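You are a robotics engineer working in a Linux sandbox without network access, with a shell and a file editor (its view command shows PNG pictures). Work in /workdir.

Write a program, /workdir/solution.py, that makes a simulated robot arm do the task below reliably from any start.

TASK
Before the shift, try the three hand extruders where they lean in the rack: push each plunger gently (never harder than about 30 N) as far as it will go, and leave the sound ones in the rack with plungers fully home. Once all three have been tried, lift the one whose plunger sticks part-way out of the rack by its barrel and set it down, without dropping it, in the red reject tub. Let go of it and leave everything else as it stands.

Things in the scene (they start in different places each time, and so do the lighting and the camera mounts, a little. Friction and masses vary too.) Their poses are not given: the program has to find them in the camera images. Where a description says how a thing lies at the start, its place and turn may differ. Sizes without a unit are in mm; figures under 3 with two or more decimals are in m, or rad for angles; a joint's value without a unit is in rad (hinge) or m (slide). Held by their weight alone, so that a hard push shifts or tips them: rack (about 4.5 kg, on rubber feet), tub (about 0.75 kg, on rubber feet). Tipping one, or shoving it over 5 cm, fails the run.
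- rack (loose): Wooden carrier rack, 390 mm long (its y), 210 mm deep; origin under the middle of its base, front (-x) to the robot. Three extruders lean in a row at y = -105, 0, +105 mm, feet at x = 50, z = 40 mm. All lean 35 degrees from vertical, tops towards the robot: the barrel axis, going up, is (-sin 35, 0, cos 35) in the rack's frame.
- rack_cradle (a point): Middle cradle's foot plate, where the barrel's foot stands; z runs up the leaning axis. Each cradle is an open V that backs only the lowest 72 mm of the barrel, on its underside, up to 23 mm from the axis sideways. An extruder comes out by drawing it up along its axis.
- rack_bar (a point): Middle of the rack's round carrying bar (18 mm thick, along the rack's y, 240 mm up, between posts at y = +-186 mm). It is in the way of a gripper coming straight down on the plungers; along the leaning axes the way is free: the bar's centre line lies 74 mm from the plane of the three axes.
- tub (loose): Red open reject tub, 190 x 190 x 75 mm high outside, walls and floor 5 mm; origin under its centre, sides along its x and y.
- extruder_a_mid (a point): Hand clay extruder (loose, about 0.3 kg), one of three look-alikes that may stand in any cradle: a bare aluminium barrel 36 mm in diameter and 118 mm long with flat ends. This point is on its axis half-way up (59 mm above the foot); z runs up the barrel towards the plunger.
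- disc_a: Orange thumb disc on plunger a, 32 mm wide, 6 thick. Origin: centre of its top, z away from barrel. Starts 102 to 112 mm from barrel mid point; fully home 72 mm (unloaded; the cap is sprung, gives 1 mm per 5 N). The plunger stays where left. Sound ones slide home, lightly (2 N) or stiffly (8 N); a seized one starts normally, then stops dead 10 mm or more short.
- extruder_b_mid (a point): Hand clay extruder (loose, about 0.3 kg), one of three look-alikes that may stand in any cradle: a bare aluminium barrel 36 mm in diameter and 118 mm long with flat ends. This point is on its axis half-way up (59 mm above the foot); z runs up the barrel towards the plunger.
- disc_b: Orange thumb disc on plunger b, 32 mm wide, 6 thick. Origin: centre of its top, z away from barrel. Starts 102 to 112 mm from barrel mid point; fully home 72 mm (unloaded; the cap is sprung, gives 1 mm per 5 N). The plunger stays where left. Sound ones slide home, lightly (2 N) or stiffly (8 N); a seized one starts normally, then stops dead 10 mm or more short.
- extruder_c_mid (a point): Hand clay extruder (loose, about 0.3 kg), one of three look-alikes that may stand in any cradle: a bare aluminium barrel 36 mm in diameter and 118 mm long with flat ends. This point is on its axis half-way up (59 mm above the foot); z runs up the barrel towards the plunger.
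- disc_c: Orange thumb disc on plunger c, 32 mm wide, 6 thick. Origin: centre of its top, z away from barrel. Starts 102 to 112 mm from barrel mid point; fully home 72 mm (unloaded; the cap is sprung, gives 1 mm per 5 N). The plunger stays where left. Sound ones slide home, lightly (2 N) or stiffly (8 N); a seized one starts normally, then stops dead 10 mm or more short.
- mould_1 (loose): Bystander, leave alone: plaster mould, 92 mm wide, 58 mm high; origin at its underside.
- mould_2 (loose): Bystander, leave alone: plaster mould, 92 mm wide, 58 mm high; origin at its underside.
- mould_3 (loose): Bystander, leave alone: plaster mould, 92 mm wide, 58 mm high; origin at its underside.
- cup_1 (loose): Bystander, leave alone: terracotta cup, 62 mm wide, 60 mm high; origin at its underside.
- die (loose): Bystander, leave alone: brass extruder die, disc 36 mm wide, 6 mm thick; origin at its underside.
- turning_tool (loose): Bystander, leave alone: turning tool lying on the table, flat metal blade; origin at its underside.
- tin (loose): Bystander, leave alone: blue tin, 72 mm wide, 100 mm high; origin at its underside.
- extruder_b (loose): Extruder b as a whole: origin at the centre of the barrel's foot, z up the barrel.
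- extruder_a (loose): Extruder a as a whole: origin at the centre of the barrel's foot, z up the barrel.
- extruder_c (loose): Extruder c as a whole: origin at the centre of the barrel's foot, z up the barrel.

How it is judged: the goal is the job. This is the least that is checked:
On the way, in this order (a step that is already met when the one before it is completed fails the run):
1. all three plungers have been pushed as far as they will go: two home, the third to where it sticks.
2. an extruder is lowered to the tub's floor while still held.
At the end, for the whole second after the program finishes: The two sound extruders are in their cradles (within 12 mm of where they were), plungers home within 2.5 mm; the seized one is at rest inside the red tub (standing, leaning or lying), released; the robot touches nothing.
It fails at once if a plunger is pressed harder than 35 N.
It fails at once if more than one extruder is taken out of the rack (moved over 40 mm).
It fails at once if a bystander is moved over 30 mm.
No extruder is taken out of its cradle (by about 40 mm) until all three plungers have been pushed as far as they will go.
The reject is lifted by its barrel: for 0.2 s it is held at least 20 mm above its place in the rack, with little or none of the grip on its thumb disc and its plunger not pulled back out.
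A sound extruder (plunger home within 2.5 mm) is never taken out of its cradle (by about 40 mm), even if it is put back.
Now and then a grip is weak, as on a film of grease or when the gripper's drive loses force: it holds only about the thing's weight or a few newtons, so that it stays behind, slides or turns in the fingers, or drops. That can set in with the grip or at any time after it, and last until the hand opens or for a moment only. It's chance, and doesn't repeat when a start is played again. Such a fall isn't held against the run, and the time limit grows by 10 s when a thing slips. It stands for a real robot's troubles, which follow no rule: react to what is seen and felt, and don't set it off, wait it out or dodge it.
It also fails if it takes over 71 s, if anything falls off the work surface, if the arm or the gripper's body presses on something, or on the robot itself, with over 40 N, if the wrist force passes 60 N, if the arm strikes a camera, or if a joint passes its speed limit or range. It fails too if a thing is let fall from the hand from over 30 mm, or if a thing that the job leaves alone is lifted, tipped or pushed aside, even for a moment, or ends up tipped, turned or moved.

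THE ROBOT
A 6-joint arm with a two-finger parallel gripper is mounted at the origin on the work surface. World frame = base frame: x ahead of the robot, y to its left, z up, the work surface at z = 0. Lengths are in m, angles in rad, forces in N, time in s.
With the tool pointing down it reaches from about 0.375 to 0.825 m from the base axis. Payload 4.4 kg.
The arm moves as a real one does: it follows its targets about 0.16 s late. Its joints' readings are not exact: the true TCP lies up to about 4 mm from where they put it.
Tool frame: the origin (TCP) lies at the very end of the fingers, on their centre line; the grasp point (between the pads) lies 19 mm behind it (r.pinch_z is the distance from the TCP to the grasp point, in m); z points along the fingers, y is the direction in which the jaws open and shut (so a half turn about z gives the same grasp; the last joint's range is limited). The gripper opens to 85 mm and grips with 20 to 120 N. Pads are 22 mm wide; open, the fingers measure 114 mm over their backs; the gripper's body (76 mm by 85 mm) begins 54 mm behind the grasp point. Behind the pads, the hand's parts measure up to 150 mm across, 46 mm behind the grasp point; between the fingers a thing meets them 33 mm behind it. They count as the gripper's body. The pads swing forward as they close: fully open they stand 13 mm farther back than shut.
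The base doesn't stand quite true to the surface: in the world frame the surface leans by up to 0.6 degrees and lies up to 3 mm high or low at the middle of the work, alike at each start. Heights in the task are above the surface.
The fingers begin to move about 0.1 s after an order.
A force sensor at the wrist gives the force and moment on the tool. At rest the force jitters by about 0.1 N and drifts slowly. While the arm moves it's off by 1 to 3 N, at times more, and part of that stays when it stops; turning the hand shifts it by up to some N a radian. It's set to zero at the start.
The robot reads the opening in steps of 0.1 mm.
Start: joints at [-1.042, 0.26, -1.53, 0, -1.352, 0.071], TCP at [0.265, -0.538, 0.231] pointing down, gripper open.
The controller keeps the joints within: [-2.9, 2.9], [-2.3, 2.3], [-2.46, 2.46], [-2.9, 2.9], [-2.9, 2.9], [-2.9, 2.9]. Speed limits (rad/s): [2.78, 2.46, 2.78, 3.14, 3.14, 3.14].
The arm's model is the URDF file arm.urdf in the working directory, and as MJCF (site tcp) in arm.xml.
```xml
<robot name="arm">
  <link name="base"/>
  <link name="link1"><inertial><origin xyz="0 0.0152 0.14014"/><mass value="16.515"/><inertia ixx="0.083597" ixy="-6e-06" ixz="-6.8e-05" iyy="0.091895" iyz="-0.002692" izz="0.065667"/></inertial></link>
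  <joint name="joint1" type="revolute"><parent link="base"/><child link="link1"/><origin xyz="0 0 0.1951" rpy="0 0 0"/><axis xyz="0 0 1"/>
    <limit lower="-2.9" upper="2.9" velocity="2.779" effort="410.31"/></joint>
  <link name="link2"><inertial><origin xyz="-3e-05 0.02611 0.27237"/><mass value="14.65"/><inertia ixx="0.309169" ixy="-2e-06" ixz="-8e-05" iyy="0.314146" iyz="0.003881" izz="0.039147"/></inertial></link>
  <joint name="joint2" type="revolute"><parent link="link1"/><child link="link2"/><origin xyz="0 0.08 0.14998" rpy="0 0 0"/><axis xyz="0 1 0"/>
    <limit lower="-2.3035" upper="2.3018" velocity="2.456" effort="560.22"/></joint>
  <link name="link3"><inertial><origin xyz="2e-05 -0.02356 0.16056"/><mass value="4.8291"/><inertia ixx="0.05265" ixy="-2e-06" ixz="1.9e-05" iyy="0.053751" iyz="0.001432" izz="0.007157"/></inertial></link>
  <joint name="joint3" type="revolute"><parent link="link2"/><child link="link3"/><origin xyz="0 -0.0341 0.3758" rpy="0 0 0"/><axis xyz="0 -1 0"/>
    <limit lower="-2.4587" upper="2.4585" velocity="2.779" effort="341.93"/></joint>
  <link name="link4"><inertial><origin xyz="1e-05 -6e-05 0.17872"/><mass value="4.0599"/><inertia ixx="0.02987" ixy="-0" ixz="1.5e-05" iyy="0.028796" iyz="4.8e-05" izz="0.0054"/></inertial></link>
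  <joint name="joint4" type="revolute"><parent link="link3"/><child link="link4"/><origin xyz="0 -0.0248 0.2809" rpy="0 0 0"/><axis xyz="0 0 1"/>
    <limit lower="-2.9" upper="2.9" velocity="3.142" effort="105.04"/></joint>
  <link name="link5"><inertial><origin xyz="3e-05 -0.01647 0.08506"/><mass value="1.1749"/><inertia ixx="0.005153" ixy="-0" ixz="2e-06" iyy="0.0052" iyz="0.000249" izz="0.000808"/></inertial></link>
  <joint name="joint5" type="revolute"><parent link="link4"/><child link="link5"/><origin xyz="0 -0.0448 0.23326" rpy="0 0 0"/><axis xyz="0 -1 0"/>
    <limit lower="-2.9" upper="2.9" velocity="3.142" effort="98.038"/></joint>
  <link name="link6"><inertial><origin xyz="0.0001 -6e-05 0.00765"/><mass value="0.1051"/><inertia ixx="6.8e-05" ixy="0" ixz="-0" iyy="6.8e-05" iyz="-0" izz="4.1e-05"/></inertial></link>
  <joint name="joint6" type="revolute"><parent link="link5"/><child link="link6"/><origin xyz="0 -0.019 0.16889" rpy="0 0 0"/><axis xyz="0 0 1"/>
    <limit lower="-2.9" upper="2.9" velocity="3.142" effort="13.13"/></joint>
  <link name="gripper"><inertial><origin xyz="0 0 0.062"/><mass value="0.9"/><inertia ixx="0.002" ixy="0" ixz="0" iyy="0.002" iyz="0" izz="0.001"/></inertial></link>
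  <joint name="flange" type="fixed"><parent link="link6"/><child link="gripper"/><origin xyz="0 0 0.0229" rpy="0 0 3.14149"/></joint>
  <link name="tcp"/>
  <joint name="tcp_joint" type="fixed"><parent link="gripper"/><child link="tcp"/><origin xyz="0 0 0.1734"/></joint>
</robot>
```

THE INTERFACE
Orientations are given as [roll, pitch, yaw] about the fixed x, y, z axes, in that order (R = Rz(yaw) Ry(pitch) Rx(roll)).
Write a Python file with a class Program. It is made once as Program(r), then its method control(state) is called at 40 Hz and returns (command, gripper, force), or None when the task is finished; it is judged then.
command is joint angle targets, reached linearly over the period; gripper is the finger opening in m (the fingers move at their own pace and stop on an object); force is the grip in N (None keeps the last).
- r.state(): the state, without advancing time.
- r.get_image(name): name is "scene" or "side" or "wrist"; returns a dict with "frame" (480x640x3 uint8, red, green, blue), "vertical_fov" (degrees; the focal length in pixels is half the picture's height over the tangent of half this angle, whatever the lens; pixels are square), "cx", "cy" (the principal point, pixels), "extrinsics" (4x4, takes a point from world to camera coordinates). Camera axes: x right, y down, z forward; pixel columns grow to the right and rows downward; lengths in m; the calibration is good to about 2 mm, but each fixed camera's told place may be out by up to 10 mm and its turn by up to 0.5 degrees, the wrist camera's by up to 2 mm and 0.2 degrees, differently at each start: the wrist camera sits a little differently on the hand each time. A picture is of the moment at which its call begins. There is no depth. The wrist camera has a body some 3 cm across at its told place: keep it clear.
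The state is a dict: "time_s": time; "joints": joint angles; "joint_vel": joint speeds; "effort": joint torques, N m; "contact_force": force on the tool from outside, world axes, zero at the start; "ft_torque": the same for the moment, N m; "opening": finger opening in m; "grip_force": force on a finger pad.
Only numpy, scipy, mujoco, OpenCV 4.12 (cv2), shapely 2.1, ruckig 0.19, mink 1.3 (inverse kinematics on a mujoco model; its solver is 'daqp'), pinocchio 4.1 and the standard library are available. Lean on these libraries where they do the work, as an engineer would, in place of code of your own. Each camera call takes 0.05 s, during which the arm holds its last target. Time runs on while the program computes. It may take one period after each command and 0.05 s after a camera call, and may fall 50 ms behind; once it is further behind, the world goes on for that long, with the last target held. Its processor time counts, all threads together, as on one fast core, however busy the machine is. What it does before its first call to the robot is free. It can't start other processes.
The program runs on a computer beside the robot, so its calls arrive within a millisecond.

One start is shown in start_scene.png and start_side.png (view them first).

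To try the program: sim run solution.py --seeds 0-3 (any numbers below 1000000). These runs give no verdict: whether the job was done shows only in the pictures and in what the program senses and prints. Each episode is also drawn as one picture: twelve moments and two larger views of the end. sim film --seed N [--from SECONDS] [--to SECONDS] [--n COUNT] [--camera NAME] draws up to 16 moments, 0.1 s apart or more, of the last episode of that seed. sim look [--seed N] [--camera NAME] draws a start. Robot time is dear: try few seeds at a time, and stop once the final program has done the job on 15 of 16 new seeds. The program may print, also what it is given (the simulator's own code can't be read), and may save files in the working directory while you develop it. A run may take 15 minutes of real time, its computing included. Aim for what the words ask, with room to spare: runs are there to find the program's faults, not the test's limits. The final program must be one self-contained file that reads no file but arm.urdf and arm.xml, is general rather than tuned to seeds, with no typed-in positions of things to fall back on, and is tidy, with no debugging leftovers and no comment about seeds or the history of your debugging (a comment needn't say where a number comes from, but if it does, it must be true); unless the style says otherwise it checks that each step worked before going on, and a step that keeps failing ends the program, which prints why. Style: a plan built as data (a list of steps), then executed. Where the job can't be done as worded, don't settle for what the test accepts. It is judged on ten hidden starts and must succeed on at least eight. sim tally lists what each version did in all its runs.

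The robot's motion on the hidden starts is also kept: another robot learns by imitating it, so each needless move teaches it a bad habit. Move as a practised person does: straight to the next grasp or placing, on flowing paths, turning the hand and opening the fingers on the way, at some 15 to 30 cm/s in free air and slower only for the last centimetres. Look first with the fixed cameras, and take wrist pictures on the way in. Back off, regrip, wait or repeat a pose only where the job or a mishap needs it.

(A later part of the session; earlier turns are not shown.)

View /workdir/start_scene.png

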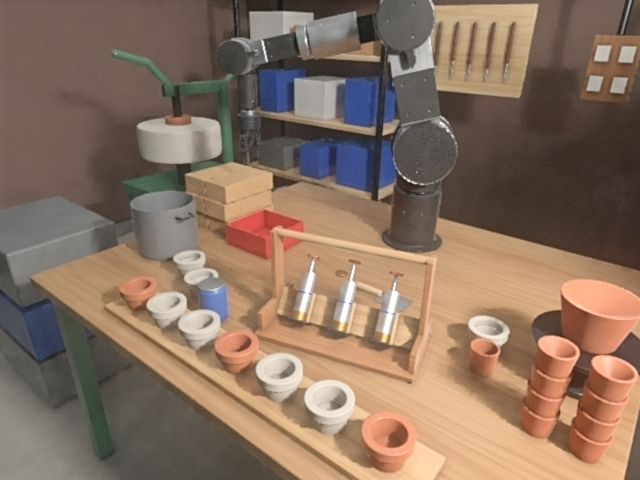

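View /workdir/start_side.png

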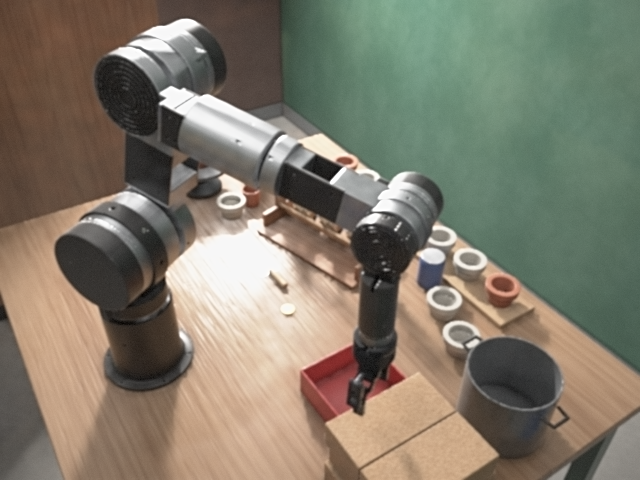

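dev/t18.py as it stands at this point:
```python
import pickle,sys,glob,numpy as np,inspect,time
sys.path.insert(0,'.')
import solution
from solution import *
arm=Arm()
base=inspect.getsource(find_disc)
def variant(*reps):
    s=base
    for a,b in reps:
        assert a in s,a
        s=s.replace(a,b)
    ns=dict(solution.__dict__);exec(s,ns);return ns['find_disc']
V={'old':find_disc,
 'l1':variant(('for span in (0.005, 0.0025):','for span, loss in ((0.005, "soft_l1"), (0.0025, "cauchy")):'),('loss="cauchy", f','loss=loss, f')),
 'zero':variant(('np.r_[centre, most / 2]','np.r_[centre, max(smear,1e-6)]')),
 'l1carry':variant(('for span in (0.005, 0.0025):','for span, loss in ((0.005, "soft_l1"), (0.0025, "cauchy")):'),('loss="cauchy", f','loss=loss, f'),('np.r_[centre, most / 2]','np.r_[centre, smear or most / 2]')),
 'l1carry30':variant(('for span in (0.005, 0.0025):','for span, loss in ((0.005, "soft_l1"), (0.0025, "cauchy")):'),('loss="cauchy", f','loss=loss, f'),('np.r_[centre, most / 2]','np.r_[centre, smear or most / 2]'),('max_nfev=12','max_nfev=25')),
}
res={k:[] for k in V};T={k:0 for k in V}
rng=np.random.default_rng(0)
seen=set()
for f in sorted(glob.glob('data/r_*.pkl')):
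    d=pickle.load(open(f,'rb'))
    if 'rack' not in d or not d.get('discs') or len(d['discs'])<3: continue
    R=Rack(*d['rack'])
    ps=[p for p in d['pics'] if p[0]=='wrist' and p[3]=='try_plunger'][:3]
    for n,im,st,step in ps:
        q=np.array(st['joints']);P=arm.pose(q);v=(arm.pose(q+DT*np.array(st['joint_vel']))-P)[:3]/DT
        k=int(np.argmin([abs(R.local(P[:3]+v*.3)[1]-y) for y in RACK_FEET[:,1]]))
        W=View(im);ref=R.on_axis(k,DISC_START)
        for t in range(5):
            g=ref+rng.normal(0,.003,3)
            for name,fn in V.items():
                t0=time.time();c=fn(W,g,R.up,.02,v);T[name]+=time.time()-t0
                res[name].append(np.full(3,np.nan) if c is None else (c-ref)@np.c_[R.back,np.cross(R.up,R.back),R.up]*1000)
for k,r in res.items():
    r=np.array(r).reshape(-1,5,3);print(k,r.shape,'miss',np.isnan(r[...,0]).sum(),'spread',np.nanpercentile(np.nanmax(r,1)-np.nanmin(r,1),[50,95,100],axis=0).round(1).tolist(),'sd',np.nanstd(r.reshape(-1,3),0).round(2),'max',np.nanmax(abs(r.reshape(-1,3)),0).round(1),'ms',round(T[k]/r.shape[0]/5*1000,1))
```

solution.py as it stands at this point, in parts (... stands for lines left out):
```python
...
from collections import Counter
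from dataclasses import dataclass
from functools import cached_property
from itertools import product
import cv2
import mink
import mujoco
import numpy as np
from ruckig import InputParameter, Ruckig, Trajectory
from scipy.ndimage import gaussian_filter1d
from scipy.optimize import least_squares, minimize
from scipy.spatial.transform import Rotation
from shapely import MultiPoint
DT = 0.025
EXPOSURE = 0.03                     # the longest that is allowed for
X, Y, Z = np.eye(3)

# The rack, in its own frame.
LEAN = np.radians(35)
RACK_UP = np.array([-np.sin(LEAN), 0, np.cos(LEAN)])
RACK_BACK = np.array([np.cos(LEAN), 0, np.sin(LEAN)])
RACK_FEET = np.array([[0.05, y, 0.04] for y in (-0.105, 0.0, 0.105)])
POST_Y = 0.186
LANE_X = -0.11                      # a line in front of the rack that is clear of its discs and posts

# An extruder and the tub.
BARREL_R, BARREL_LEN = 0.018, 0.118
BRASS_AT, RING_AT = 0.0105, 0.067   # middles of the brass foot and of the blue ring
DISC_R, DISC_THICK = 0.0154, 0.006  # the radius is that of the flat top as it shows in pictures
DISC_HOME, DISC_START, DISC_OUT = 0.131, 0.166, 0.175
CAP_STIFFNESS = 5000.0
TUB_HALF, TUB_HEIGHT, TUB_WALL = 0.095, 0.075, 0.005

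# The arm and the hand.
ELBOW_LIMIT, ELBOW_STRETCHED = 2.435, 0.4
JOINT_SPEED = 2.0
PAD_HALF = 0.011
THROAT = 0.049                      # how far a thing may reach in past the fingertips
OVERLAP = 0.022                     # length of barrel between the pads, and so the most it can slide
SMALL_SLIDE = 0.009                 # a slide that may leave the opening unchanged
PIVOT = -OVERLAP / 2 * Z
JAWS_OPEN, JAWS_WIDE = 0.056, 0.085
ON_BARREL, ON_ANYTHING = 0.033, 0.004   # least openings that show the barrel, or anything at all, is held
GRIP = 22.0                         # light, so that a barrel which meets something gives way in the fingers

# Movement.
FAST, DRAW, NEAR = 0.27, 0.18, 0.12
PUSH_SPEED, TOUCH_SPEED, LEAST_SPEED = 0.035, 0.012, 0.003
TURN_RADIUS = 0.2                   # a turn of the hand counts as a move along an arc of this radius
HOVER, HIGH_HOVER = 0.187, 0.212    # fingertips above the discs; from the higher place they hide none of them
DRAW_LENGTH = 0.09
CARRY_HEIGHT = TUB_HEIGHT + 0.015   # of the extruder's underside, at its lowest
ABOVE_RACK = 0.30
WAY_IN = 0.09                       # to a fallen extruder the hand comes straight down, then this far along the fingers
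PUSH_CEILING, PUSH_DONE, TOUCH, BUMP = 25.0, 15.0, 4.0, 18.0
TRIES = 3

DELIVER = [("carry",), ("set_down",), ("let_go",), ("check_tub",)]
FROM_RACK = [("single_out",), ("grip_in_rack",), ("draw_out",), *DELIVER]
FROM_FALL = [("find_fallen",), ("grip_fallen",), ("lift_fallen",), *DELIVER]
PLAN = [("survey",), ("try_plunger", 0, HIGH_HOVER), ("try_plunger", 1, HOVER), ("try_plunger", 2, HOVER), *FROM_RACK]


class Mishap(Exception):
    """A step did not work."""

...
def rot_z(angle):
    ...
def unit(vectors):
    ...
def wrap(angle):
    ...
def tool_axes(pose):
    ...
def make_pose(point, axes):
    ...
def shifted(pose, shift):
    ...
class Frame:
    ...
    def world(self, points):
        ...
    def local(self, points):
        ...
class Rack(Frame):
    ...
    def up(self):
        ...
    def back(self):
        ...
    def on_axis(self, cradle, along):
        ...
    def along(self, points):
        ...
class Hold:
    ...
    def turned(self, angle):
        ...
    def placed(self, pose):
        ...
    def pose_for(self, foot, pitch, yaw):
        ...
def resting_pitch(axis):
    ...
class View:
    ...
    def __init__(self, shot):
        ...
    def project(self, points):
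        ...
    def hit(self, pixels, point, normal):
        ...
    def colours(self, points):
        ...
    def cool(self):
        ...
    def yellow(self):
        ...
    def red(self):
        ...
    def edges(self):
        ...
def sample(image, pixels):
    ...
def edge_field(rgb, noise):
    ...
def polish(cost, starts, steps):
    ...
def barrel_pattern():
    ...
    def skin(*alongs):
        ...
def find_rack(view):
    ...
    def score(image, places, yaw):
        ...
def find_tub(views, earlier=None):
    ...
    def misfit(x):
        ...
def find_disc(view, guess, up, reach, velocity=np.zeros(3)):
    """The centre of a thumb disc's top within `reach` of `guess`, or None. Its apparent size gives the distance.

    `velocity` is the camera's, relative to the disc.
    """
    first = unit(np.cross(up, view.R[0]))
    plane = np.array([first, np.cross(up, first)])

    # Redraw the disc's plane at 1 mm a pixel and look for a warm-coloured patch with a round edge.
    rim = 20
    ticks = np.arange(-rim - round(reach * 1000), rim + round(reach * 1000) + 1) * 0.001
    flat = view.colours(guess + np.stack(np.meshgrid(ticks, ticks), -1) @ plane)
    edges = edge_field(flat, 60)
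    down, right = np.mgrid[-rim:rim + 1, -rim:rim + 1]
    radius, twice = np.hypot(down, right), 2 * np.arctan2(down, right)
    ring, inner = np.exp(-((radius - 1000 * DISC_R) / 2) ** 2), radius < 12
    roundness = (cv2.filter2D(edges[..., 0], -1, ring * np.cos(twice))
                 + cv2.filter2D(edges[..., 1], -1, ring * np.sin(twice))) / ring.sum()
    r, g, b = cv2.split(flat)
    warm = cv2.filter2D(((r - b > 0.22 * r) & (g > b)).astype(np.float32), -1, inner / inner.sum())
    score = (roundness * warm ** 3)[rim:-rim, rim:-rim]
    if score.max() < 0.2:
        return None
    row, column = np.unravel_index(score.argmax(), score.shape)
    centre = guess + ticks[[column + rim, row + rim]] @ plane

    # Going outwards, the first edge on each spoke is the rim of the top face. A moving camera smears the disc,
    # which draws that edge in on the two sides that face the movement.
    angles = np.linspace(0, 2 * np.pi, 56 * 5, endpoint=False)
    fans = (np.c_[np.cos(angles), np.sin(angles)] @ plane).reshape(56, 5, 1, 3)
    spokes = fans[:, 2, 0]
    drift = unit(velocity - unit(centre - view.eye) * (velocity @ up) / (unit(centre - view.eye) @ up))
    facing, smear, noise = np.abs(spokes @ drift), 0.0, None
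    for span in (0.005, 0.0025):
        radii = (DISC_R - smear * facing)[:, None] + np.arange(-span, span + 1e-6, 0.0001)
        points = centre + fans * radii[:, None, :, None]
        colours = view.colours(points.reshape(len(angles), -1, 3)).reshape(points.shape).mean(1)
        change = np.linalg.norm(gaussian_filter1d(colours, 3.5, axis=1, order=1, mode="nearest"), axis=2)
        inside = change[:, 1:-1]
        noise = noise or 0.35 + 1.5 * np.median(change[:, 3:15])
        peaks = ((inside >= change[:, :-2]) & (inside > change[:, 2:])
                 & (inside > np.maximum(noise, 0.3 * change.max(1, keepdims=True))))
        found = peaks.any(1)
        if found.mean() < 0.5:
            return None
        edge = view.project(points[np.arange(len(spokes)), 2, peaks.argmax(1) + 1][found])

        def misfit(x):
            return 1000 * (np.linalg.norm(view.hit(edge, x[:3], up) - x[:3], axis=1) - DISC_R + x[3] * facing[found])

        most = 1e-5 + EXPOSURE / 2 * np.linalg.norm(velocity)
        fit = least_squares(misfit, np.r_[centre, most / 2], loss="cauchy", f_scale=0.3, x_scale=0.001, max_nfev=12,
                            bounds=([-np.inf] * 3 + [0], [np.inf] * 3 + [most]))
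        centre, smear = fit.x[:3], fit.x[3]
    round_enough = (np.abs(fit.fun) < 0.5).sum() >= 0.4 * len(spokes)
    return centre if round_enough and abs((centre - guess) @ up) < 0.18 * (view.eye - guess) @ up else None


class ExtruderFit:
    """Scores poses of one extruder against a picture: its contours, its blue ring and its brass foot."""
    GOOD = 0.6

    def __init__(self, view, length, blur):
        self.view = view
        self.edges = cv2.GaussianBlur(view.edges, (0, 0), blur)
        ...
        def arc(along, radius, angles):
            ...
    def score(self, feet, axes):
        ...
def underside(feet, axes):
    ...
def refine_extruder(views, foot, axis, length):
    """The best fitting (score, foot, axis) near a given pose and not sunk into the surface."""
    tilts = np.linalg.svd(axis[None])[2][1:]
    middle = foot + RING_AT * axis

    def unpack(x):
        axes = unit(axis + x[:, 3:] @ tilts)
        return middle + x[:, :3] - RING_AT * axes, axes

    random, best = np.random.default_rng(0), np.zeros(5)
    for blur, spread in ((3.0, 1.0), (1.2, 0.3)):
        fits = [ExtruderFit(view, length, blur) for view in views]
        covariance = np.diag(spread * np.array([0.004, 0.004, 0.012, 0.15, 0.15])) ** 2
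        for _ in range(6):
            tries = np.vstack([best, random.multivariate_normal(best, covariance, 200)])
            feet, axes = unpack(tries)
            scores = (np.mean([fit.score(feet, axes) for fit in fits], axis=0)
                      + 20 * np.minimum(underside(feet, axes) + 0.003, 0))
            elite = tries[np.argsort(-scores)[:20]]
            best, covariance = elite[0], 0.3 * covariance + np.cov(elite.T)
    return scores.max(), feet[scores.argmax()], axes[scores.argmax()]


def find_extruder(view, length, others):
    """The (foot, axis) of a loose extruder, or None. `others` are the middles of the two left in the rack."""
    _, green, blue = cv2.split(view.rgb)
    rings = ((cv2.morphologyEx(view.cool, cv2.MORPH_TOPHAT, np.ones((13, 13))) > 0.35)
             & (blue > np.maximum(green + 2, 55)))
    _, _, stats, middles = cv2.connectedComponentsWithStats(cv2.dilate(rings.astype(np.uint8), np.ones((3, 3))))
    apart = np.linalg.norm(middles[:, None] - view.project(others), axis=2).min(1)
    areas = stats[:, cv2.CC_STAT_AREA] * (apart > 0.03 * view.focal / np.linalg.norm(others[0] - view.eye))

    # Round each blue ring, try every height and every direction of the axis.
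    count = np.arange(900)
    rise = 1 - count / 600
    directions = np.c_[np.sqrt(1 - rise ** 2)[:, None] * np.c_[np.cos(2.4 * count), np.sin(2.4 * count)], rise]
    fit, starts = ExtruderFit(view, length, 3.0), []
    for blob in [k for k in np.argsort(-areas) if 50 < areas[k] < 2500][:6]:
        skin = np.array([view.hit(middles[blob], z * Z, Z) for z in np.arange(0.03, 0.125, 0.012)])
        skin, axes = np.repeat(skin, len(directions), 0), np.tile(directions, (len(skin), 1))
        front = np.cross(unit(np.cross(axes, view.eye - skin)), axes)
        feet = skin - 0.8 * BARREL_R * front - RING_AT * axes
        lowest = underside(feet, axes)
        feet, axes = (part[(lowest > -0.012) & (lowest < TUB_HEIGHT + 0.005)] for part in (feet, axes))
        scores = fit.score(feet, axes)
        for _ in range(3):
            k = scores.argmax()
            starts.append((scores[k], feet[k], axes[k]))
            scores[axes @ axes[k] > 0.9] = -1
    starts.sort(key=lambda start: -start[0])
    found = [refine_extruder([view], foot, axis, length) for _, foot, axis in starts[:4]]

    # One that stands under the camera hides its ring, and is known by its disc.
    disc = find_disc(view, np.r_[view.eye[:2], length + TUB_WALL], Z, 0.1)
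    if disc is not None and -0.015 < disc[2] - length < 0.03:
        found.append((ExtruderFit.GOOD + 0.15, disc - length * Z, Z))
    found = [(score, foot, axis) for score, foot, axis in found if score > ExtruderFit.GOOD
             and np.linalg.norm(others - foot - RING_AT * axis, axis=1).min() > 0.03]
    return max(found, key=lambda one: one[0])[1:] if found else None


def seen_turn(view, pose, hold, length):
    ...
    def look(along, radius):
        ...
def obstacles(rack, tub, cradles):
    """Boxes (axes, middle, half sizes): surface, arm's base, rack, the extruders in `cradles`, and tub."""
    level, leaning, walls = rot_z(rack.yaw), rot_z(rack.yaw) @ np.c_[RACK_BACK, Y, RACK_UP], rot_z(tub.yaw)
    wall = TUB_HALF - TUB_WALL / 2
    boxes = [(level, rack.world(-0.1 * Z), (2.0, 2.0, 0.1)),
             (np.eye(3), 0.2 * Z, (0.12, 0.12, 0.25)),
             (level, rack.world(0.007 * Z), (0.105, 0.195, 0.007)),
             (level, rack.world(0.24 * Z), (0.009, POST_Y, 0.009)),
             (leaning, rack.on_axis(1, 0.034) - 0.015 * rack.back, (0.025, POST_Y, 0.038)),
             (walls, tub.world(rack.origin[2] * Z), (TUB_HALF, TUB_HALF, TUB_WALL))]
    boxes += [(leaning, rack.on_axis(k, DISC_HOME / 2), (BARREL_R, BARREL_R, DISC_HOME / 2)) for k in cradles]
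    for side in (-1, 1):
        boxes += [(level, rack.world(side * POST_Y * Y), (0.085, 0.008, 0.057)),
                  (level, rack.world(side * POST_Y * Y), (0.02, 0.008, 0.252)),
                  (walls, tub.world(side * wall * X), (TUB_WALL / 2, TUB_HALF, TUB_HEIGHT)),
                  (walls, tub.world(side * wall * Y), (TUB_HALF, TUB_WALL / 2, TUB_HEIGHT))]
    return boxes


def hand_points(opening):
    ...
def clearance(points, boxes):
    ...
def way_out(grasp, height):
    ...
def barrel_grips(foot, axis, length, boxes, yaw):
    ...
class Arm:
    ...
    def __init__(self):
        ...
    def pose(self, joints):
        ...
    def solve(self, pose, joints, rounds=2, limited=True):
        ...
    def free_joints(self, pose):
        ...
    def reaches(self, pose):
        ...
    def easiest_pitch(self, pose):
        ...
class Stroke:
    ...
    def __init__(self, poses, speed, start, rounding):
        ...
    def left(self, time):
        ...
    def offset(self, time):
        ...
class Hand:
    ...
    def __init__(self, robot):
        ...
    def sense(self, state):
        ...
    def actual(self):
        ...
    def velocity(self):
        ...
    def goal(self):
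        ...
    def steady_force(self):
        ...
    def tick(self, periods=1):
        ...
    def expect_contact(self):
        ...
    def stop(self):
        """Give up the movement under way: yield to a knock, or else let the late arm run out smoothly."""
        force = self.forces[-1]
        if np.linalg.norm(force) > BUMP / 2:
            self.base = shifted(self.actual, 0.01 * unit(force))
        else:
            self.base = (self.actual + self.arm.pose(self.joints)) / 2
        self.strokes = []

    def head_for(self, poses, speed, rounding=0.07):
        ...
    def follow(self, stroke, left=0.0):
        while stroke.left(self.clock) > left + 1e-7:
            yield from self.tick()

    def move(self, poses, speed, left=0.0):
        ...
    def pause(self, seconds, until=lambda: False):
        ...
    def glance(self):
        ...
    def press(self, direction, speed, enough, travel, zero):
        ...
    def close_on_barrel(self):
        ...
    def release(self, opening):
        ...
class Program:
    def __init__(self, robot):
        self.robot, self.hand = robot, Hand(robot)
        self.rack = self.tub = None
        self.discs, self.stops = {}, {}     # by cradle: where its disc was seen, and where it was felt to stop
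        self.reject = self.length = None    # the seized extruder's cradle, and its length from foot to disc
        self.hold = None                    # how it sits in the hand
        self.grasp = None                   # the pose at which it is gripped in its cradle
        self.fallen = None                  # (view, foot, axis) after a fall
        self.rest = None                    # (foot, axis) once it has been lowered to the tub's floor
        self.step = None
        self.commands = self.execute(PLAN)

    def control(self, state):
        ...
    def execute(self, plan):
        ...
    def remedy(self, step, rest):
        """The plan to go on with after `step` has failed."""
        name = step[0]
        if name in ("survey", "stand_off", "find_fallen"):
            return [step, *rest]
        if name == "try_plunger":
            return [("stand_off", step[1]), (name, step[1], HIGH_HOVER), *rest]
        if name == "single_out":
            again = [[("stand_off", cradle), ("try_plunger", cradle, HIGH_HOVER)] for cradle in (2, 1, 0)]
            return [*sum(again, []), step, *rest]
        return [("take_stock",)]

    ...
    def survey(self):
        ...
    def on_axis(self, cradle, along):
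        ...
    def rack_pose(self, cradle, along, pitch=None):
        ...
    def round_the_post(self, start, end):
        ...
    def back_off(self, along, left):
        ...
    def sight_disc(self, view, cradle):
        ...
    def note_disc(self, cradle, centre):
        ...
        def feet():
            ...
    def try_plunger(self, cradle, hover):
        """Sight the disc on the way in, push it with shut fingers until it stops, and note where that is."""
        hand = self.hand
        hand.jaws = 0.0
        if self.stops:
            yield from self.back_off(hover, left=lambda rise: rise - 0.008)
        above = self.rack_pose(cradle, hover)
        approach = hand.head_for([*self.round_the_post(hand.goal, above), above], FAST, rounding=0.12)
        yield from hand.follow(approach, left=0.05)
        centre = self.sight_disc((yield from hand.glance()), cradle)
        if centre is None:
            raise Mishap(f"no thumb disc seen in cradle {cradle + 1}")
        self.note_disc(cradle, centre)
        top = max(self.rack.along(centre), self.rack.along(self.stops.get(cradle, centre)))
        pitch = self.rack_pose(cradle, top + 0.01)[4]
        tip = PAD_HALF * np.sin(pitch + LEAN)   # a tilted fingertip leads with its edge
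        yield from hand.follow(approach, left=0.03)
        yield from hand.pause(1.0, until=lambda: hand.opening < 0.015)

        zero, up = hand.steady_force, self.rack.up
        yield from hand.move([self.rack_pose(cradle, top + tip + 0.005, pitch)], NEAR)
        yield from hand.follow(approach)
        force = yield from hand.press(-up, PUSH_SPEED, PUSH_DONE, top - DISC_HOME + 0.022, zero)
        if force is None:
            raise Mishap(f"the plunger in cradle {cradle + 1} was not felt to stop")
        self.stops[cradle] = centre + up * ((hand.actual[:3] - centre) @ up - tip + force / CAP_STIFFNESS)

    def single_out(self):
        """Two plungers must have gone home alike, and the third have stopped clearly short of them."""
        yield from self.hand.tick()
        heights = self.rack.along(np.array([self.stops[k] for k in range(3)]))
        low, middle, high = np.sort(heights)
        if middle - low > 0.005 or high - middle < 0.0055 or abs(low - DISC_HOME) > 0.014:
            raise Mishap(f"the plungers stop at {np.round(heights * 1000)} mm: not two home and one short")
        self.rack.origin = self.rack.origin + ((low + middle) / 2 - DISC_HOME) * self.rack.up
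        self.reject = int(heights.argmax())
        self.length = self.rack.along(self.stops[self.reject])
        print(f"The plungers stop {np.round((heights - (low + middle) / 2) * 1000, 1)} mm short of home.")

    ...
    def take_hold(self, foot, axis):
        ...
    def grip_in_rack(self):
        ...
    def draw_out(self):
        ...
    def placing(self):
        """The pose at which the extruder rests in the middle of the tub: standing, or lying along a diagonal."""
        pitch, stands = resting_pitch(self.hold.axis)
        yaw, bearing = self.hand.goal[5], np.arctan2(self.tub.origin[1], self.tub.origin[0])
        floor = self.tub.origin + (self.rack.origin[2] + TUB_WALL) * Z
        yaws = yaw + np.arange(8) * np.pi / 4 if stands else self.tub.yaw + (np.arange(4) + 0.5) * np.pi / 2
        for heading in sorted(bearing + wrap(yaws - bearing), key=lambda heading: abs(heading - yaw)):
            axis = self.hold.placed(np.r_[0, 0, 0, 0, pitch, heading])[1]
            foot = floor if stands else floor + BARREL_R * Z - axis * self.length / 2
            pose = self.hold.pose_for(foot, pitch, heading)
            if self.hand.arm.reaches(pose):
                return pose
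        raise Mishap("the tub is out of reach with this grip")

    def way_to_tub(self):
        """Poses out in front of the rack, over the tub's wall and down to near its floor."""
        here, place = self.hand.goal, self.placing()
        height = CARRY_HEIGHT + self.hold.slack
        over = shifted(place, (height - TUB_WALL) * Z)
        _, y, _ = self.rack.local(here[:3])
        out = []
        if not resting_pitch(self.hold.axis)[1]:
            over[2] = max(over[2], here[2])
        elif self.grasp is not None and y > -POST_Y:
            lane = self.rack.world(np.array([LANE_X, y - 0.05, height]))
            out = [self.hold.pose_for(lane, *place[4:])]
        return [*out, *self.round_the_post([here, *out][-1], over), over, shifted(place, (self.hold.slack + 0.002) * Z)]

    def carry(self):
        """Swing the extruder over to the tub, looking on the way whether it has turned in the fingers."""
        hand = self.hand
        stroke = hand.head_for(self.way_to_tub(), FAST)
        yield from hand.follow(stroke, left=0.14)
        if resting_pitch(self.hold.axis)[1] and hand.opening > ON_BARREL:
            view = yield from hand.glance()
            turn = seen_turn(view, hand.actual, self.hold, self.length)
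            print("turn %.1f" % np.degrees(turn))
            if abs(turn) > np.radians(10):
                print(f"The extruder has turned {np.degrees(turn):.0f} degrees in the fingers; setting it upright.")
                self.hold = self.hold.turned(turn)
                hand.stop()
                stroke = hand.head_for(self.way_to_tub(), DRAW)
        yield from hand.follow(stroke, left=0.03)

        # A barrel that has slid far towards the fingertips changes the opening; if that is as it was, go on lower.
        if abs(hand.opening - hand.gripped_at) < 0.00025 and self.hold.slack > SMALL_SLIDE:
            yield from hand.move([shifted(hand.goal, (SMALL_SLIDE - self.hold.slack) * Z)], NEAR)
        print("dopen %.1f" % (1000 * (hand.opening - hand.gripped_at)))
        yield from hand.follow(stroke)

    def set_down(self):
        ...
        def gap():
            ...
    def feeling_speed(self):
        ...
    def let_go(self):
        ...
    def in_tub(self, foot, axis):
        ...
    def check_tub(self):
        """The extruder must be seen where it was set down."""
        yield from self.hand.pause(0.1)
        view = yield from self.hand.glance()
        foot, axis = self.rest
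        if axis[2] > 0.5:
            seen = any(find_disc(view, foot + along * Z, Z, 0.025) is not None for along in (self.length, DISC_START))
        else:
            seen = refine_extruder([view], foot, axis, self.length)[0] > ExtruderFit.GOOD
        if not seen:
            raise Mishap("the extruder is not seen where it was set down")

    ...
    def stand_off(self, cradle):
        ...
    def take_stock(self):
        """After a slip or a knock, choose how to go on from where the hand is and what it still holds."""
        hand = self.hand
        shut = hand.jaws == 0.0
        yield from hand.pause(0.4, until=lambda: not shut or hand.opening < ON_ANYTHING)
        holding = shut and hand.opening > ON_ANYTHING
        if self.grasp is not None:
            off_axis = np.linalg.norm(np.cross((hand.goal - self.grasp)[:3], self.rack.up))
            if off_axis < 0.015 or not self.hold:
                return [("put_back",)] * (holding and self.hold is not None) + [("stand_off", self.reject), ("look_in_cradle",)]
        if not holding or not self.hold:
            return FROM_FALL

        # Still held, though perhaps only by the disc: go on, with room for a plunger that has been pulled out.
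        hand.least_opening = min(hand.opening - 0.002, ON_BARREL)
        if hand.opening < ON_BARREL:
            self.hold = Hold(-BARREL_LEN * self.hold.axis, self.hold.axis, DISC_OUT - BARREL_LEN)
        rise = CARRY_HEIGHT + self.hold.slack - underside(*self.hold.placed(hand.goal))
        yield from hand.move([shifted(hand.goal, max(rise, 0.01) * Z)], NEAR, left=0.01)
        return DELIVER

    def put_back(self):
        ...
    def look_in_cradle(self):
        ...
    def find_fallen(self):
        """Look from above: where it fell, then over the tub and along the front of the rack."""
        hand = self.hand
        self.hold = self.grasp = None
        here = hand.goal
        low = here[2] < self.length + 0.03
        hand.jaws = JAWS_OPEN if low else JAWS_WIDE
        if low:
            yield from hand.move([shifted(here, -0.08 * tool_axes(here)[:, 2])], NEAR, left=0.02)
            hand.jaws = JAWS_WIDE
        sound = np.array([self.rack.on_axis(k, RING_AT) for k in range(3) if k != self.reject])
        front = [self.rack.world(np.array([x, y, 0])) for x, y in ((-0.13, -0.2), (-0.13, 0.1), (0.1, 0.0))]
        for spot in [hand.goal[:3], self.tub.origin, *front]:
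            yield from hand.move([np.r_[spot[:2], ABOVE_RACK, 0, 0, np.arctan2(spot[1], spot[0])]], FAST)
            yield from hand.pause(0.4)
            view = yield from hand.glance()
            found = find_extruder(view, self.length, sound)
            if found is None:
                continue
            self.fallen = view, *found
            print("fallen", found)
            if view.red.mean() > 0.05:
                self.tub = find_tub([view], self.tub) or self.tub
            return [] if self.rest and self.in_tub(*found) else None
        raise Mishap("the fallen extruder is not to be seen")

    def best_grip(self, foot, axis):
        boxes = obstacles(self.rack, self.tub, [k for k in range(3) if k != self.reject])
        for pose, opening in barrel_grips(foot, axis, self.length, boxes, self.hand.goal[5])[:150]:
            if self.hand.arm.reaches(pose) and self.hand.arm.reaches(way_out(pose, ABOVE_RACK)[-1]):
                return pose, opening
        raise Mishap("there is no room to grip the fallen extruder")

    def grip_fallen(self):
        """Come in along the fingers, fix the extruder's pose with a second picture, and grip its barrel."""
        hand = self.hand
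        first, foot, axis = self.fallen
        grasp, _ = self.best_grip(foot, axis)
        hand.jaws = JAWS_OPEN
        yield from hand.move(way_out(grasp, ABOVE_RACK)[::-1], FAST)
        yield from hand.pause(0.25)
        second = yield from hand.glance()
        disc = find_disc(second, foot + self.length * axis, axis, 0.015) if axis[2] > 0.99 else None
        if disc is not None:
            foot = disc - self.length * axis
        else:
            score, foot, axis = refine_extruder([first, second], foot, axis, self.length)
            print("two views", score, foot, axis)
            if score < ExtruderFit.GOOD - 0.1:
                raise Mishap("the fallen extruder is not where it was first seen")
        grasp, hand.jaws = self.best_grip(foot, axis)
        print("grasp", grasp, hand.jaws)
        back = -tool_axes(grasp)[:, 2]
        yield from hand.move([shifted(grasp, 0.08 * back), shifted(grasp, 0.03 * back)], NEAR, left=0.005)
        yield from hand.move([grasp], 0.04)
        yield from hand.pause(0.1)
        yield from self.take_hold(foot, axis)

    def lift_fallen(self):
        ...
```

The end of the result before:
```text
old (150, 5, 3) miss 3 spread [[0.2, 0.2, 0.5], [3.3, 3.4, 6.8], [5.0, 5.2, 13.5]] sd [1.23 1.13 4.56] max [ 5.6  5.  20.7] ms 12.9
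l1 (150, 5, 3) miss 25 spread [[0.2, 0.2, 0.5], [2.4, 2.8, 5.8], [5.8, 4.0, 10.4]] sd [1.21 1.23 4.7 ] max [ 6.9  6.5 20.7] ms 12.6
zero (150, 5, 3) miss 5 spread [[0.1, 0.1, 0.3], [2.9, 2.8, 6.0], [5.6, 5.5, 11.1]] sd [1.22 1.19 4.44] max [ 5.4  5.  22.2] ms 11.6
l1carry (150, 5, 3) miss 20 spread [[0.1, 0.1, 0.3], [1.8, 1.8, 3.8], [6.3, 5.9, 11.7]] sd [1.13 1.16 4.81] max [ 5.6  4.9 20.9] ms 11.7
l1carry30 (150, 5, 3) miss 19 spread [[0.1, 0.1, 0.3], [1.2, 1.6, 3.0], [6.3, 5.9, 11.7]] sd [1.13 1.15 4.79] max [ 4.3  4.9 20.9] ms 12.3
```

```bash
cd /workdir && python - <<'E'
s=open('dev/t18.py').read()
a=s.index(" 'l1':");b=s.index("}\nres")
s=s[:a]+''' 'zero':variant(('np.r_[centre, most / 2]','np.r_[centre, max(smear,1e-6)]')),
 'both':variant(('fit = least_squares(misfit, np.r_[centre, most / 2],','fit = min((least_squares(misfit, np.r_[centre, share*most],'),('[np.inf] * 3 + [most]))','[np.inf] * 3 + [most])) for share in (.02,.5)),key=lambda fit:fit.cost)')),
 'both30':variant(('fit = least_squares(misfit, np.r_[centre, most / 2],','fit = min((least_squares(misfit, np.r_[centre, share*most],'),('[np.inf] * 3 + [most]))','[np.inf] * 3 + [most])) for share in (.02,.5)),key=lambda fit:fit.cost)'),('max_nfev=12','max_nfev=25')),
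 'old30':variant(('max_nfev=12','max_nfev=30')),
'''+s[b:]
s=s.replace("W=View(im);","tags.append((f,k,np.linalg.norm(v).round(2)));W=View(im);").replace("seen=set()","tags=[]")
s+='''
for k in ('old','both30'):
  r=np.array(res[k]).reshape(-1,5,3)
  print(k)
  for t,x in zip(tags,r):
    if np.isnan(x).any() or abs(x[:,2]).max()>9 or np.ptp(x[:,2])>5: print(t,x[:,2].round(0),x[:,0].round(0),x[:,1].round(0))
'''
open('dev/t18.py','w').write(s)
E
python dev/t18.py
```

```text
old (150, 5, 3) miss 3 spread [[0.2, 0.2, 0.5], [3.3, 3.4, 6.8], [5.0, 5.2, 13.5]] sd [1.23 1.13 4.56] max [ 5.6  5.  20.7] ms 15.0
zero (150, 5, 3) miss 5 spread [[0.1, 0.1, 0.3], [2.9, 2.8, 6.0], [5.6, 5.5, 11.1]] sd [1.22 1.19 4.44] max [ 5.4  5.  22.2] ms 13.5
both (150, 5, 3) miss 7 spread [[0.1, 0.1, 0.3], [2.6, 2.7, 5.6], [4.9, 5.2, 11.1]] sd [1.16 1.15 4.52] max [ 4.8  5.  22.5] ms 21.8
both30 (150, 5, 3) miss 5 spread [[0.1, 0.1, 0.3], [1.8, 2.0, 3.6], [4.5, 4.8, 11.1]] sd [1.15 1.12 4.46] max [ 5.3  5.  18.6] ms 25.8
old30 (150, 5, 3) miss 3 spread [[0.1, 0.1, 0.3], [2.1, 1.8, 4.5], [3.9, 4.8, 11.1]] sd [1.09 1.06 4.5 ] max [ 3.5  5.  23.2] ms 17.7
old
('data/r_14.pkl', 0, np.float64(0.28)) [12.  6. -1. -1. -1.] [5. 3. 1. 1. 1.] [-3. -2.  0.  0.  0.]
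('data/r_3.pkl', 0, np.float64(0.26)) [9. 9. 9. 9. 9.] [1. 1. 1. 0. 1.] [-1. -1. -1. -1. -1.]
('data/r_31.pkl', 0, np.float64(0.24)) [9. 9. 9. 9. 9.] [0. 0. 0. 0. 0.] [-1. -1. -1. -1. -1.]
('data/r_31.pkl', 1, np.float64(0.24)) [ 2. -3.  2.  0. -2.] [3. 0. 3. 2. 1.] [-3. -0. -2. -1. -0.]
('data/r_32.pkl', 0, np.float64(0.25)) [14. 13. 14. 21. 14.] [1. 0. 1. 1. 1.] [-0. -0. -0. -4. -0.]
('data/r_32.pkl', 1, np.float64(0.23)) [17. 17. 17.  9. 10.] [6. 5. 5. 1. 2.] [-4. -4. -4. -0. -1.]
('data/r_33.pkl', 0, np.float64(0.25)) [10. 10. 10. 10. 10.] [-1. -1. -1. -1. -1.] [1. 1. 1. 1. 1.]
('data/r_37.pkl', 2, np.float64(0.25)) [-3. -3.  2. -3. -3.] [0. 1. 4. 0. 0.] [-1. -1. -3. -1. -1.]
('data/r_40.pkl', 0, np.float64(0.25)) [10.  9.  8. 15. 15.] [-2. -2. -2.  1.  1.] [ 2.  2.  2. -1. -1.]
('data/r_43.pkl', 2, np.float64(0.24)) [ 7. 12.  6.  6.  7.] [2. 5. 2. 2. 2.] [-2. -4. -1. -2. -2.]
('data/r_44.pkl', 0, np.float64(0.25)) [20. 18. 18. 18. 18.] [4. 3. 3. 3. 3.] [-3. -3. -2. -2. -2.]
('data/r_44.pkl', 2, np.float64(0.25)) [11.  9. 11. 11. 10.] [3. 2. 3. 3. 2.] [-2. -2. -3. -2. -2.]
('data/r_49.pkl', 1, np.float64(0.23)) [nan  8.  6.  7.  7.] [nan  2.  1.  1.  2.] [nan -1. -0. -0. -1.]
('data/r_49.pkl', 2, np.float64(0.22)) [ 7. 11.  7.  7.  7.] [-4. -1. -3. -3. -3.] [2. 0. 2. 2. 2.]
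('data/r_5.pkl', 1, np.float64(0.22)) [4. 2. 2. 2. 7.] [ 1.  0.  0. -0.  3.] [-1.  0.  0.  0. -2.]
('data/r_50.pkl', 0, np.float64(0.24)) [17. 16. 13. 11. 11.] [2. 2. 1. 1. 1.] [-2. -1.  0.  1.  1.]
('data/r_50.pkl', 2, np.float64(0.25)) [ 1.  7.  8.  7. nan] [-3.  1.  2.  1. nan] [ 2. -2. -2. -2. nan]
('data/r_60.pkl', 0, np.float64(0.26)) [1. 8. 0. 7. 7.] [-2.  0. -2.  0. -0.] [5. 0. 5. 0. 1.]
('data/r_60.pkl', 1, np.float64(0.22)) [ 6. 14. 11.  5.  6.] [-2.  1. -0. -3. -2.] [ 1. -3. -3.  2.  1.]
('data/r_60.pkl', 2, np.float64(0.25)) [ 5.  4.  8. nan  5.] [-1. -1.  0. nan -1.] [-0. -0. -1. nan -0.]
('data/r_61.pkl', 1, np.float64(0.24)) [ 2. -3. -3. -3.  2.] [ 0. -3. -3. -3.  0.] [-1.  2.  2.  2. -1.]
('data/r_62.pkl', 0, np.float64(0.25)) [ 1. 11.  0. -0.  0.] [-2.  2. -2. -2. -2.] [ 1. -3.  1.  1.  1.]
('data/r_65.pkl', 0, np.float64(0.23)) [10. 10. 10. 10. 10.] [0. 1. 1. 0. 0.] [-0. -0. -0. -0. -0.]
('data/r_67.pkl', 0, np.float64(0.24)) [15. 16. 14. 15. 14.] [1. 1. 0. 0. 0.] [-1. -1. -0. -0. -0.]
('data/r_67.pkl', 2, np.float64(0.22)) [11. 10. 10. 11. 11.] [1. 0. 0. 1. 1.] [-1. -0. -1. -1. -1.]
('data/r_70.pkl', 0, np.float64(0.24)) [ 3.  9. 15.  3. 15.] [-1.  2.  4. -1.  4.] [ 0. -1. -3.  0. -3.]
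('data/r_81.pkl', 0, np.float64(0.25)) [11. 11. 12. 11. 11.] [1. 2. 2. 2. 2.] [-2. -2. -3. -3. -2.]
('data/r_85.pkl', 0, np.float64(0.24)) [18. 15. 16. 16. 16.] [1. 1. 1. 1. 1.] [-1. -0. -0. -0. -1.]
both30
('data/r_3.pkl', 0, np.float64(0.26)) [9. 9. 9. 9. 9.] [1. 1. 0. 1. 1.] [-1. -1. -1. -1. -1.]
('data/r_32.pkl', 0, np.float64(0.25)) [14. 14. 14. 14. 14.] [1. 1. 1. 1. 1.] [-0. -0. -0. -0. -0.]
('data/r_32.pkl', 1, np.float64(0.23)) [10. 10. 10. 10. 10.] [2. 2. 1. 2. 2.] [-1. -1. -1. -1. -1.]
('data/r_32.pkl', 2, np.float64(0.22)) [ 8.  7. nan nan  8.] [ 1.  1. nan nan  1.] [-1. -0. nan nan -1.]
('data/r_33.pkl', 0, np.float64(0.25)) [10. 10. 10. 10. 10.] [-1. -1. -1. -1. -1.] [1. 1. 1. 1. 1.]
('data/r_40.pkl', 0, np.float64(0.25)) [10. 10. 11. 15. 15.] [-2. -2. -1.  1.  1.] [ 2.  1.  1. -1. -1.]
('data/r_43.pkl', 2, np.float64(0.24)) [12.  4.  6.  5.  6.] [5. 1. 2. 1. 2.] [-4. -1. -1. -1. -2.]
('data/r_44.pkl', 0, np.float64(0.25)) [18. 18. 18. 18. 18.] [3. 3. 3. 3. 3.] [-2. -3. -2. -2. -3.]
('data/r_44.pkl', 2, np.float64(0.25)) [11. 11. 10. 11. 11.] [3. 3. 3. 3. 3.] [-2. -3. -2. -2. -2.]
('data/r_49.pkl', 1, np.float64(0.23)) [nan  3.  6.  4. nan] [nan -1.  1. -0. nan] [nan  1.  0.  1. nan]
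('data/r_50.pkl', 0, np.float64(0.24)) [19. 18. 12. 12. 12.] [3. 2. 1. 1. 1.] [-3. -2.  1.  1.  1.]
('data/r_60.pkl', 1, np.float64(0.22)) [ 6. 14.  6.  6. 13.] [-2.  1. -2. -2.  1.] [ 1. -3.  1.  1. -3.]
('data/r_60.pkl', 2, np.float64(0.25)) [ 5.  4.  4. nan  5.] [-1. -1. -1. nan -1.] [-0. -0. -0. nan -0.]
('data/r_61.pkl', 1, np.float64(0.24)) [ 2.  2. -3. -3.  2.] [ 1.  0. -3. -3.  0.] [-1. -1.  2.  2. -1.]
('data/r_62.pkl', 0, np.float64(0.25)) [11. 11. 11. 11.  0.] [ 2.  2.  2.  2. -2.] [-2. -3. -2. -3.  1.]
('data/r_65.pkl', 0, np.float64(0.23)) [10. 10. 10. 10. 10.] [0. 0. 0. 0. 0.] [-0. -0. -0. -0. -0.]
('data/r_67.pkl', 0, np.float64(0.24)) [15. 16. 14. 15. 15.] [1. 1. 0. 1. 0.] [-1. -1. -0. -1. -0.]
('data/r_67.pkl', 2, np.float64(0.22)) [12. 10. 12. 12. 11.] [2. 0. 2. 2. 1.] [-1. -0. -1. -1. -1.]
('data/r_81.pkl', 0, np.float64(0.25)) [11. 11. 11. 11. 11.] [1. 2. 2. 2. 2.] [-2. -3. -2. -2. -2.]
('data/r_83.pkl', 0, np.float64(0.25)) [9. 6. 6. 5. 9.] [ 0. -1. -0. -1.  0.] [-1.  1.  1.  1. -1.]
('data/r_85.pkl', 0, np.float64(0.24)) [18. 15. 16. 16. 16.] [1. 1. 1. 1. 1.] [-1. -0. -0. -0. -1.]
```

```bash
cd /workdir && cp solution.py dev/sol_v12.py && python - <<'E'
s=open('solution.py').read()
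def rep(a,b):
    global s
    assert s.count(a)==1,(s.count(a),a)
    s=s.replace(a,b)
rep("max_nfev=12,","max_nfev=25,")
rep("> left + 1e-7:","> max(left, 0.0) + 1e-7:")
rep("""        yield from hand.follow(approach, left=0.05)
        centre = self.sight_disc((yield from hand.glance()), cradle)
        if centre is None:
            raise Mishap(f"no thumb disc seen in cradle {cradle + 1}")
""","""        for left in (0.05, 0.025):
            yield from hand.follow(approach, left)
            centre = self.sight_disc((yield from hand.glance()), cradle)
            if centre is not None:
                break
        else:
            raise Mishap(f"no thumb disc seen in cradle {cradle + 1}")
""")
# stop: never go on descending
rep('''        """Give up the movement under way: yield to a knock, or else let the late arm run out smoothly."""
        force = self.forces[-1]
        if np.linalg.norm(force) > BUMP / 2:
            self.base = shifted(self.actual, 0.01 * unit(force))
        else:
            self.base = (self.actual + self.arm.pose(self.joints)) / 2
''','''        """Give up the movement under way: yield to a knock, or else let the late arm run out, though not down."""
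        force, actual = self.forces[-1], self.actual
        if np.linalg.norm(force) > BUMP / 2:
            self.base = shifted(actual, 0.01 * unit(force))
        else:
            self.base = (actual + self.arm.pose(self.joints)) / 2
            self.base[2] = max(self.base[2], actual[2])
''')
rep("FAST, DRAW, NEAR = 0.27, 0.18, 0.12","FAST, DRAW, LOWER, NEAR = 0.27, 0.18, 0.15, 0.12")
rep('''        """Poses out in front of the rack, over the tub's wall and down to near its floor."""''',
    '''        """Poses out in front of the rack and over the tub's wall to its middle, and the pose near its floor."""''')
rep("over), over, shifted(place, (self.hold.slack + 0.002) * Z)]","over), over], shifted(place, (self.hold.slack + 0.002) * Z)")
a=s.index("        stroke = hand.head_for(self.way_to_tub(), FAST)");b=s.index("        # A barrel that has slid far")
s=s[:a]+'''        way, low = self.way_to_tub()
        swing = hand.head_for(way, FAST)
        yield from hand.follow(swing, left=0.08)
        if resting_pitch(self.hold.axis)[1] and hand.opening > ON_BARREL:
            view = yield from hand.glance()
            turn = seen_turn(view, hand.actual, self.hold, self.length)
            print("turn %.1f" % np.degrees(turn))
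            if abs(turn) > np.radians(10):
                print(f"The extruder has turned {np.degrees(turn):.0f} degrees in the fingers; setting it upright.")
                self.hold = self.hold.turned(turn)
                way, low = self.way_to_tub()
                swing = hand.head_for(way[-1:], DRAW)
        yield from hand.follow(swing, left=0.04)
        lowering = hand.head_for([low], LOWER)
        yield from hand.follow(lowering, left=0.02)

'''+s[b:]
rep('''        print("dopen %.1f" % (1000 * (hand.opening - hand.gripped_at)))
        yield from hand.follow(stroke)''','''        print("dopen %.1f" % (1000 * (hand.opening - hand.gripped_at)))
        yield from hand.follow(lowering)''')
# pulled-out plunger
rep('''    """The best fitting (score, foot, axis) near a given pose and not sunk into the surface."""''',
    '''    """The best fitting (score, foot, axis) near a given pose, above the surface. The plunger may be pulled out."""''')
rep("        fits = [ExtruderFit(view, length, blur) for view in views]",
    "        fits = [[ExtruderFit(view, out, blur) for view in views] for out in np.linspace(length, DISC_OUT, 3)]")
rep("(np.mean([fit.score(feet, axes) for fit in fits], axis=0)","(np.mean([[fit.score(feet, axes) for fit in row] for row in fits], axis=1).max(0)")
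rep("0.131, 0.166, 0.175","0.131, 0.166, 0.171")
rep("DISC_OUT - BARREL_LEN)","DISC_OUT - BARREL_LEN + 0.004)")
rep('''def find_extruder(view, length, others):
    """The (foot, axis) of a loose extruder, or None. `others` are the middles of the two left in the rack."""
''','''def find_extruder(view, length, others):
    """The (foot, axis) of a loose extruder, or None. `others` are the rings and discs of the two left in the rack."""
    def apart(pixels):
        gaps = np.linalg.norm(pixels[..., None, :] - view.project(others), axis=-1)
        return gaps.min(-1) > 0.025 * view.focal / np.linalg.norm(others[0] - view.eye)

''')
rep('''    apart = np.linalg.norm(middles[:, None] - view.project(others), axis=2).min(1)
    areas = stats[:, cv2.CC_STAT_AREA] * (apart > 0.03 * view.focal / np.linalg.norm(others[0] - view.eye))
''','''    areas = stats[:, cv2.CC_STAT_AREA] * apart(middles)
''')
rep('''    disc = find_disc(view, np.r_[view.eye[:2], length + TUB_WALL], Z, 0.1)
    if disc is not None and -0.015 < disc[2] - length < 0.03:
        found.append((ExtruderFit.GOOD + 0.15, disc - length * Z, Z))
''','''    disc = find_disc(view, np.r_[view.eye[:2], DISC_START], Z, 0.1)
    if disc is not None and disc[2] > length - 0.015 and apart(view.project(disc)):
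        found.append((ExtruderFit.GOOD + 0.15, disc * (1 - Z), Z))
''')
rep("        sound = np.array([self.rack.on_axis(k, RING_AT) for k in range(3) if k != self.reject])",
    "        sound = np.array([self.rack.on_axis(k, along) for k in self.sound for along in (RING_AT, DISC_HOME)])")
rep("obstacles(self.rack, self.tub, [k for k in range(3) if k != self.reject])","obstacles(self.rack, self.tub, self.sound)")
rep("        self.reject = int(heights.argmax())","        *self.sound, self.reject = heights.argsort().tolist()")
rep("        self.hold = None                    # how it sits in the hand","        self.sound = []                     # the other two cradles\n        self.hold = None                    # how the seized one sits in the hand")
rep('''        disc = find_disc(second, foot + self.length * axis, axis, 0.015) if axis[2] > 0.99 else None
        if disc is not None:
            foot = disc - self.length * axis
''','''        disc = find_standing(second, foot, self.length) if axis[2] > 0.99 else None
        if disc is not None:
            foot, axis = self.surface_under(disc), Z
''')
rep('''            seen = any(find_disc(view, foot + along * Z, Z, 0.025) is not None for along in (self.length, DISC_START))''',
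'''            seen = find_standing(view, foot, self.length) is not None''')
rep('''class ExtruderFit:''','''def find_standing(view, foot, length):
    """The disc of an extruder that stands near `foot`, its plunger at `length` or pulled out; or None."""
    discs = (find_disc(view, foot + along * Z, Z, 0.035) for along in (length, DISC_OUT))
    return next((disc for disc in discs if disc is not None), None)


class ExtruderFit:''')
rep('''    def best_grip(self, foot, axis):''','''    def surface_under(self, point):
        """The point below on the tub's floor, the rack's base or the work surface."""
        over_tub = (np.abs(self.tub.local(point)[:2]) < TUB_HALF).all()
        over_rack = (np.abs(self.rack.local(point)[:2]) < RACK_BASE[:2]).all()
        return np.r_[point[:2], self.rack.origin[2] + TUB_WALL * over_tub + RACK_BASE[2] * over_rack]

    def best_grip(self, foot, axis):''')
rep("POST_Y = 0.186\n","RACK_BASE = (0.105, 0.195, 0.014)   # half its depth, half its length, and its height\nPOST_Y = 0.186\n")
rep("(level, rack.world(0.007 * Z), (0.105, 0.195, 0.007)),","(level, rack.origin, RACK_BASE),")
rep("floor + BARREL_R * Z - axis * self.length / 2","floor + BARREL_R * Z - axis * (self.length + DISC_OUT) / 4")
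open('solution.py','w').write(s)
E
cat > dev/t19.py <<'E'
import pickle,sys,glob,numpy as np,time,importlib
sys.path.insert(0,'.');sys.path.insert(0,'dev')
import solution as N, sol_v12 as O
np.set_printoptions(precision=3,suppress=True)
for f in sorted(glob.glob('data/r_*.pkl')+glob.glob('data/b3/r_*.pkl')):
    d=pickle.load(open(f,'rb'))
    ps=[p for p in d['pics'] if p[3]=='find_fallen']
    if not ps: continue
    R=N.Rack(*d['rack']);snd=[k for k in range(3) if k!=d['reject']]
    for p in ps[:4]:
        t=time.time();n=N.find_extruder(N.View(p[1]),d['length'],np.array([R.on_axis(k,a) for k in snd for a in(N.RING_AT,N.DISC_HOME)]));t=time.time()-t
        o=O.find_extruder(O.View(p[1]),d['length'],np.array([R.on_axis(k,N.RING_AT) for k in snd]))
        print(f,p[2]['time_s'],'%.2fs'%t,'new',n and np.r_[R.local(n[0]),n[1]],'old',o and np.r_[R.local(o[0]),o[1]])
E
python dev/t19.py
```

```text
data/b3/r_40.pkl 21.8833 0.76s new [ 0.087 -0.326  0.012 -0.931  0.1    0.351] old [ 0.09  -0.326  0.013 -0.973  0.104  0.208]
data/b3/r_47.pkl 28.9 0.72s new [ 0.096 -0.315  0.014 -0.963  0.019  0.27 ] old [ 0.1   -0.321  0.015 -0.983  0.115  0.146]
data/r_0.pkl 20.1667 0.49s new [-0.178 -0.305  0.001  0.     0.     1.   ] old [-0.178 -0.305  0.007  0.     0.     1.   ]
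data/r_1.pkl 18.6 0.38s new [-0.098 -0.364  0.002  0.     0.     1.   ] old [-0.098 -0.364  0.013  0.     0.     1.   ]
data/r_22.pkl 19.4667 0.41s new [-0.125 -0.364  0.001  0.     0.     1.   ] old [-0.125 -0.364  0.007  0.     0.     1.   ]
data/r_31.pkl 16.1417 0.38s new [-0.115 -0.007  0.016 -0.999 -0.052 -0.011] old [-0.115 -0.006  0.016 -0.998 -0.059 -0.008]
data/r_34.pkl 17.025 0.56s new [-0.05  -0.144  0.055 -0.967  0.091 -0.24 ] old [-0.05  -0.144  0.054 -0.968  0.092 -0.235]
data/r_36.pkl 17.8333 0.45s new [-0.189 -0.258  0.015 -0.412 -0.911  0.01 ] old [-0.189 -0.258  0.015 -0.417 -0.909  0.003]
data/r_37.pkl 15.6167 0.39s new [-0.127 -0.127  0.027 -0.965 -0.254 -0.062] old [-0.126 -0.127  0.029 -0.965 -0.253 -0.068]
data/r_4.pkl 20.5583 0.40s new [-0.051 -0.385  0.     0.     0.     1.   ] old [-0.051 -0.385  0.001  0.     0.     1.   ]
data/r_40.pkl 21.8833 0.65s new [ 0.087 -0.326  0.012 -0.931  0.1    0.351] old [ 0.09  -0.326  0.013 -0.973  0.104  0.208]
data/r_47.pkl 28.9 0.66s new [ 0.096 -0.315  0.014 -0.963  0.019  0.27 ] old [ 0.1   -0.321  0.015 -0.983  0.115  0.146]
data/r_5.pkl 24.8 0.46s new [-0.066 -0.464 -0.001  0.     0.     1.   ] old [-0.067 -0.464  0.003  0.     0.     1.   ]
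data/r_6.pkl 18.3917 0.53s new [-0.016 -0.355 -0.     0.     0.     1.   ] old [-0.016 -0.355  0.007  0.     0.     1.   ]
data/r_63.pkl 17.3417 0.52s new [-0.16  -0.2    0.015  0.483 -0.875  0.011] old [-0.16  -0.2    0.015  0.483 -0.875  0.011]
data/r_85.pkl 16.2833 0.08s new [-0.132 -0.221 -0.001  0.     0.     1.   ] old [-0.132 -0.221  0.009  0.     0.     1.   ]
data/r_87.pkl 17.4417 0.47s new [-0.187 -0.177  0.017 -0.384  0.921  0.068] old [-0.187 -0.172  0.018 -0.295  0.895  0.335]
data/r_88.pkl 21.975 0.45s new [-0.21  -0.521 -0.001  0.     0.     1.   ] old [-0.211 -0.52   0.027  0.     0.     1.   ]
data/r_88.pkl 27.975 0.38s new [-0.21  -0.521 -0.001  0.     0.     1.   ] old None
data/r_88.pkl 28.8667 0.42s new [-0.21  -0.521 -0.001  0.     0.     1.   ] old [-0.21  -0.521  0.028  0.     0.     1.   ]
data/r_88.pkl 34.75 0.48s new [-0.21  -0.521 -0.001  0.     0.     1.   ] old None
```

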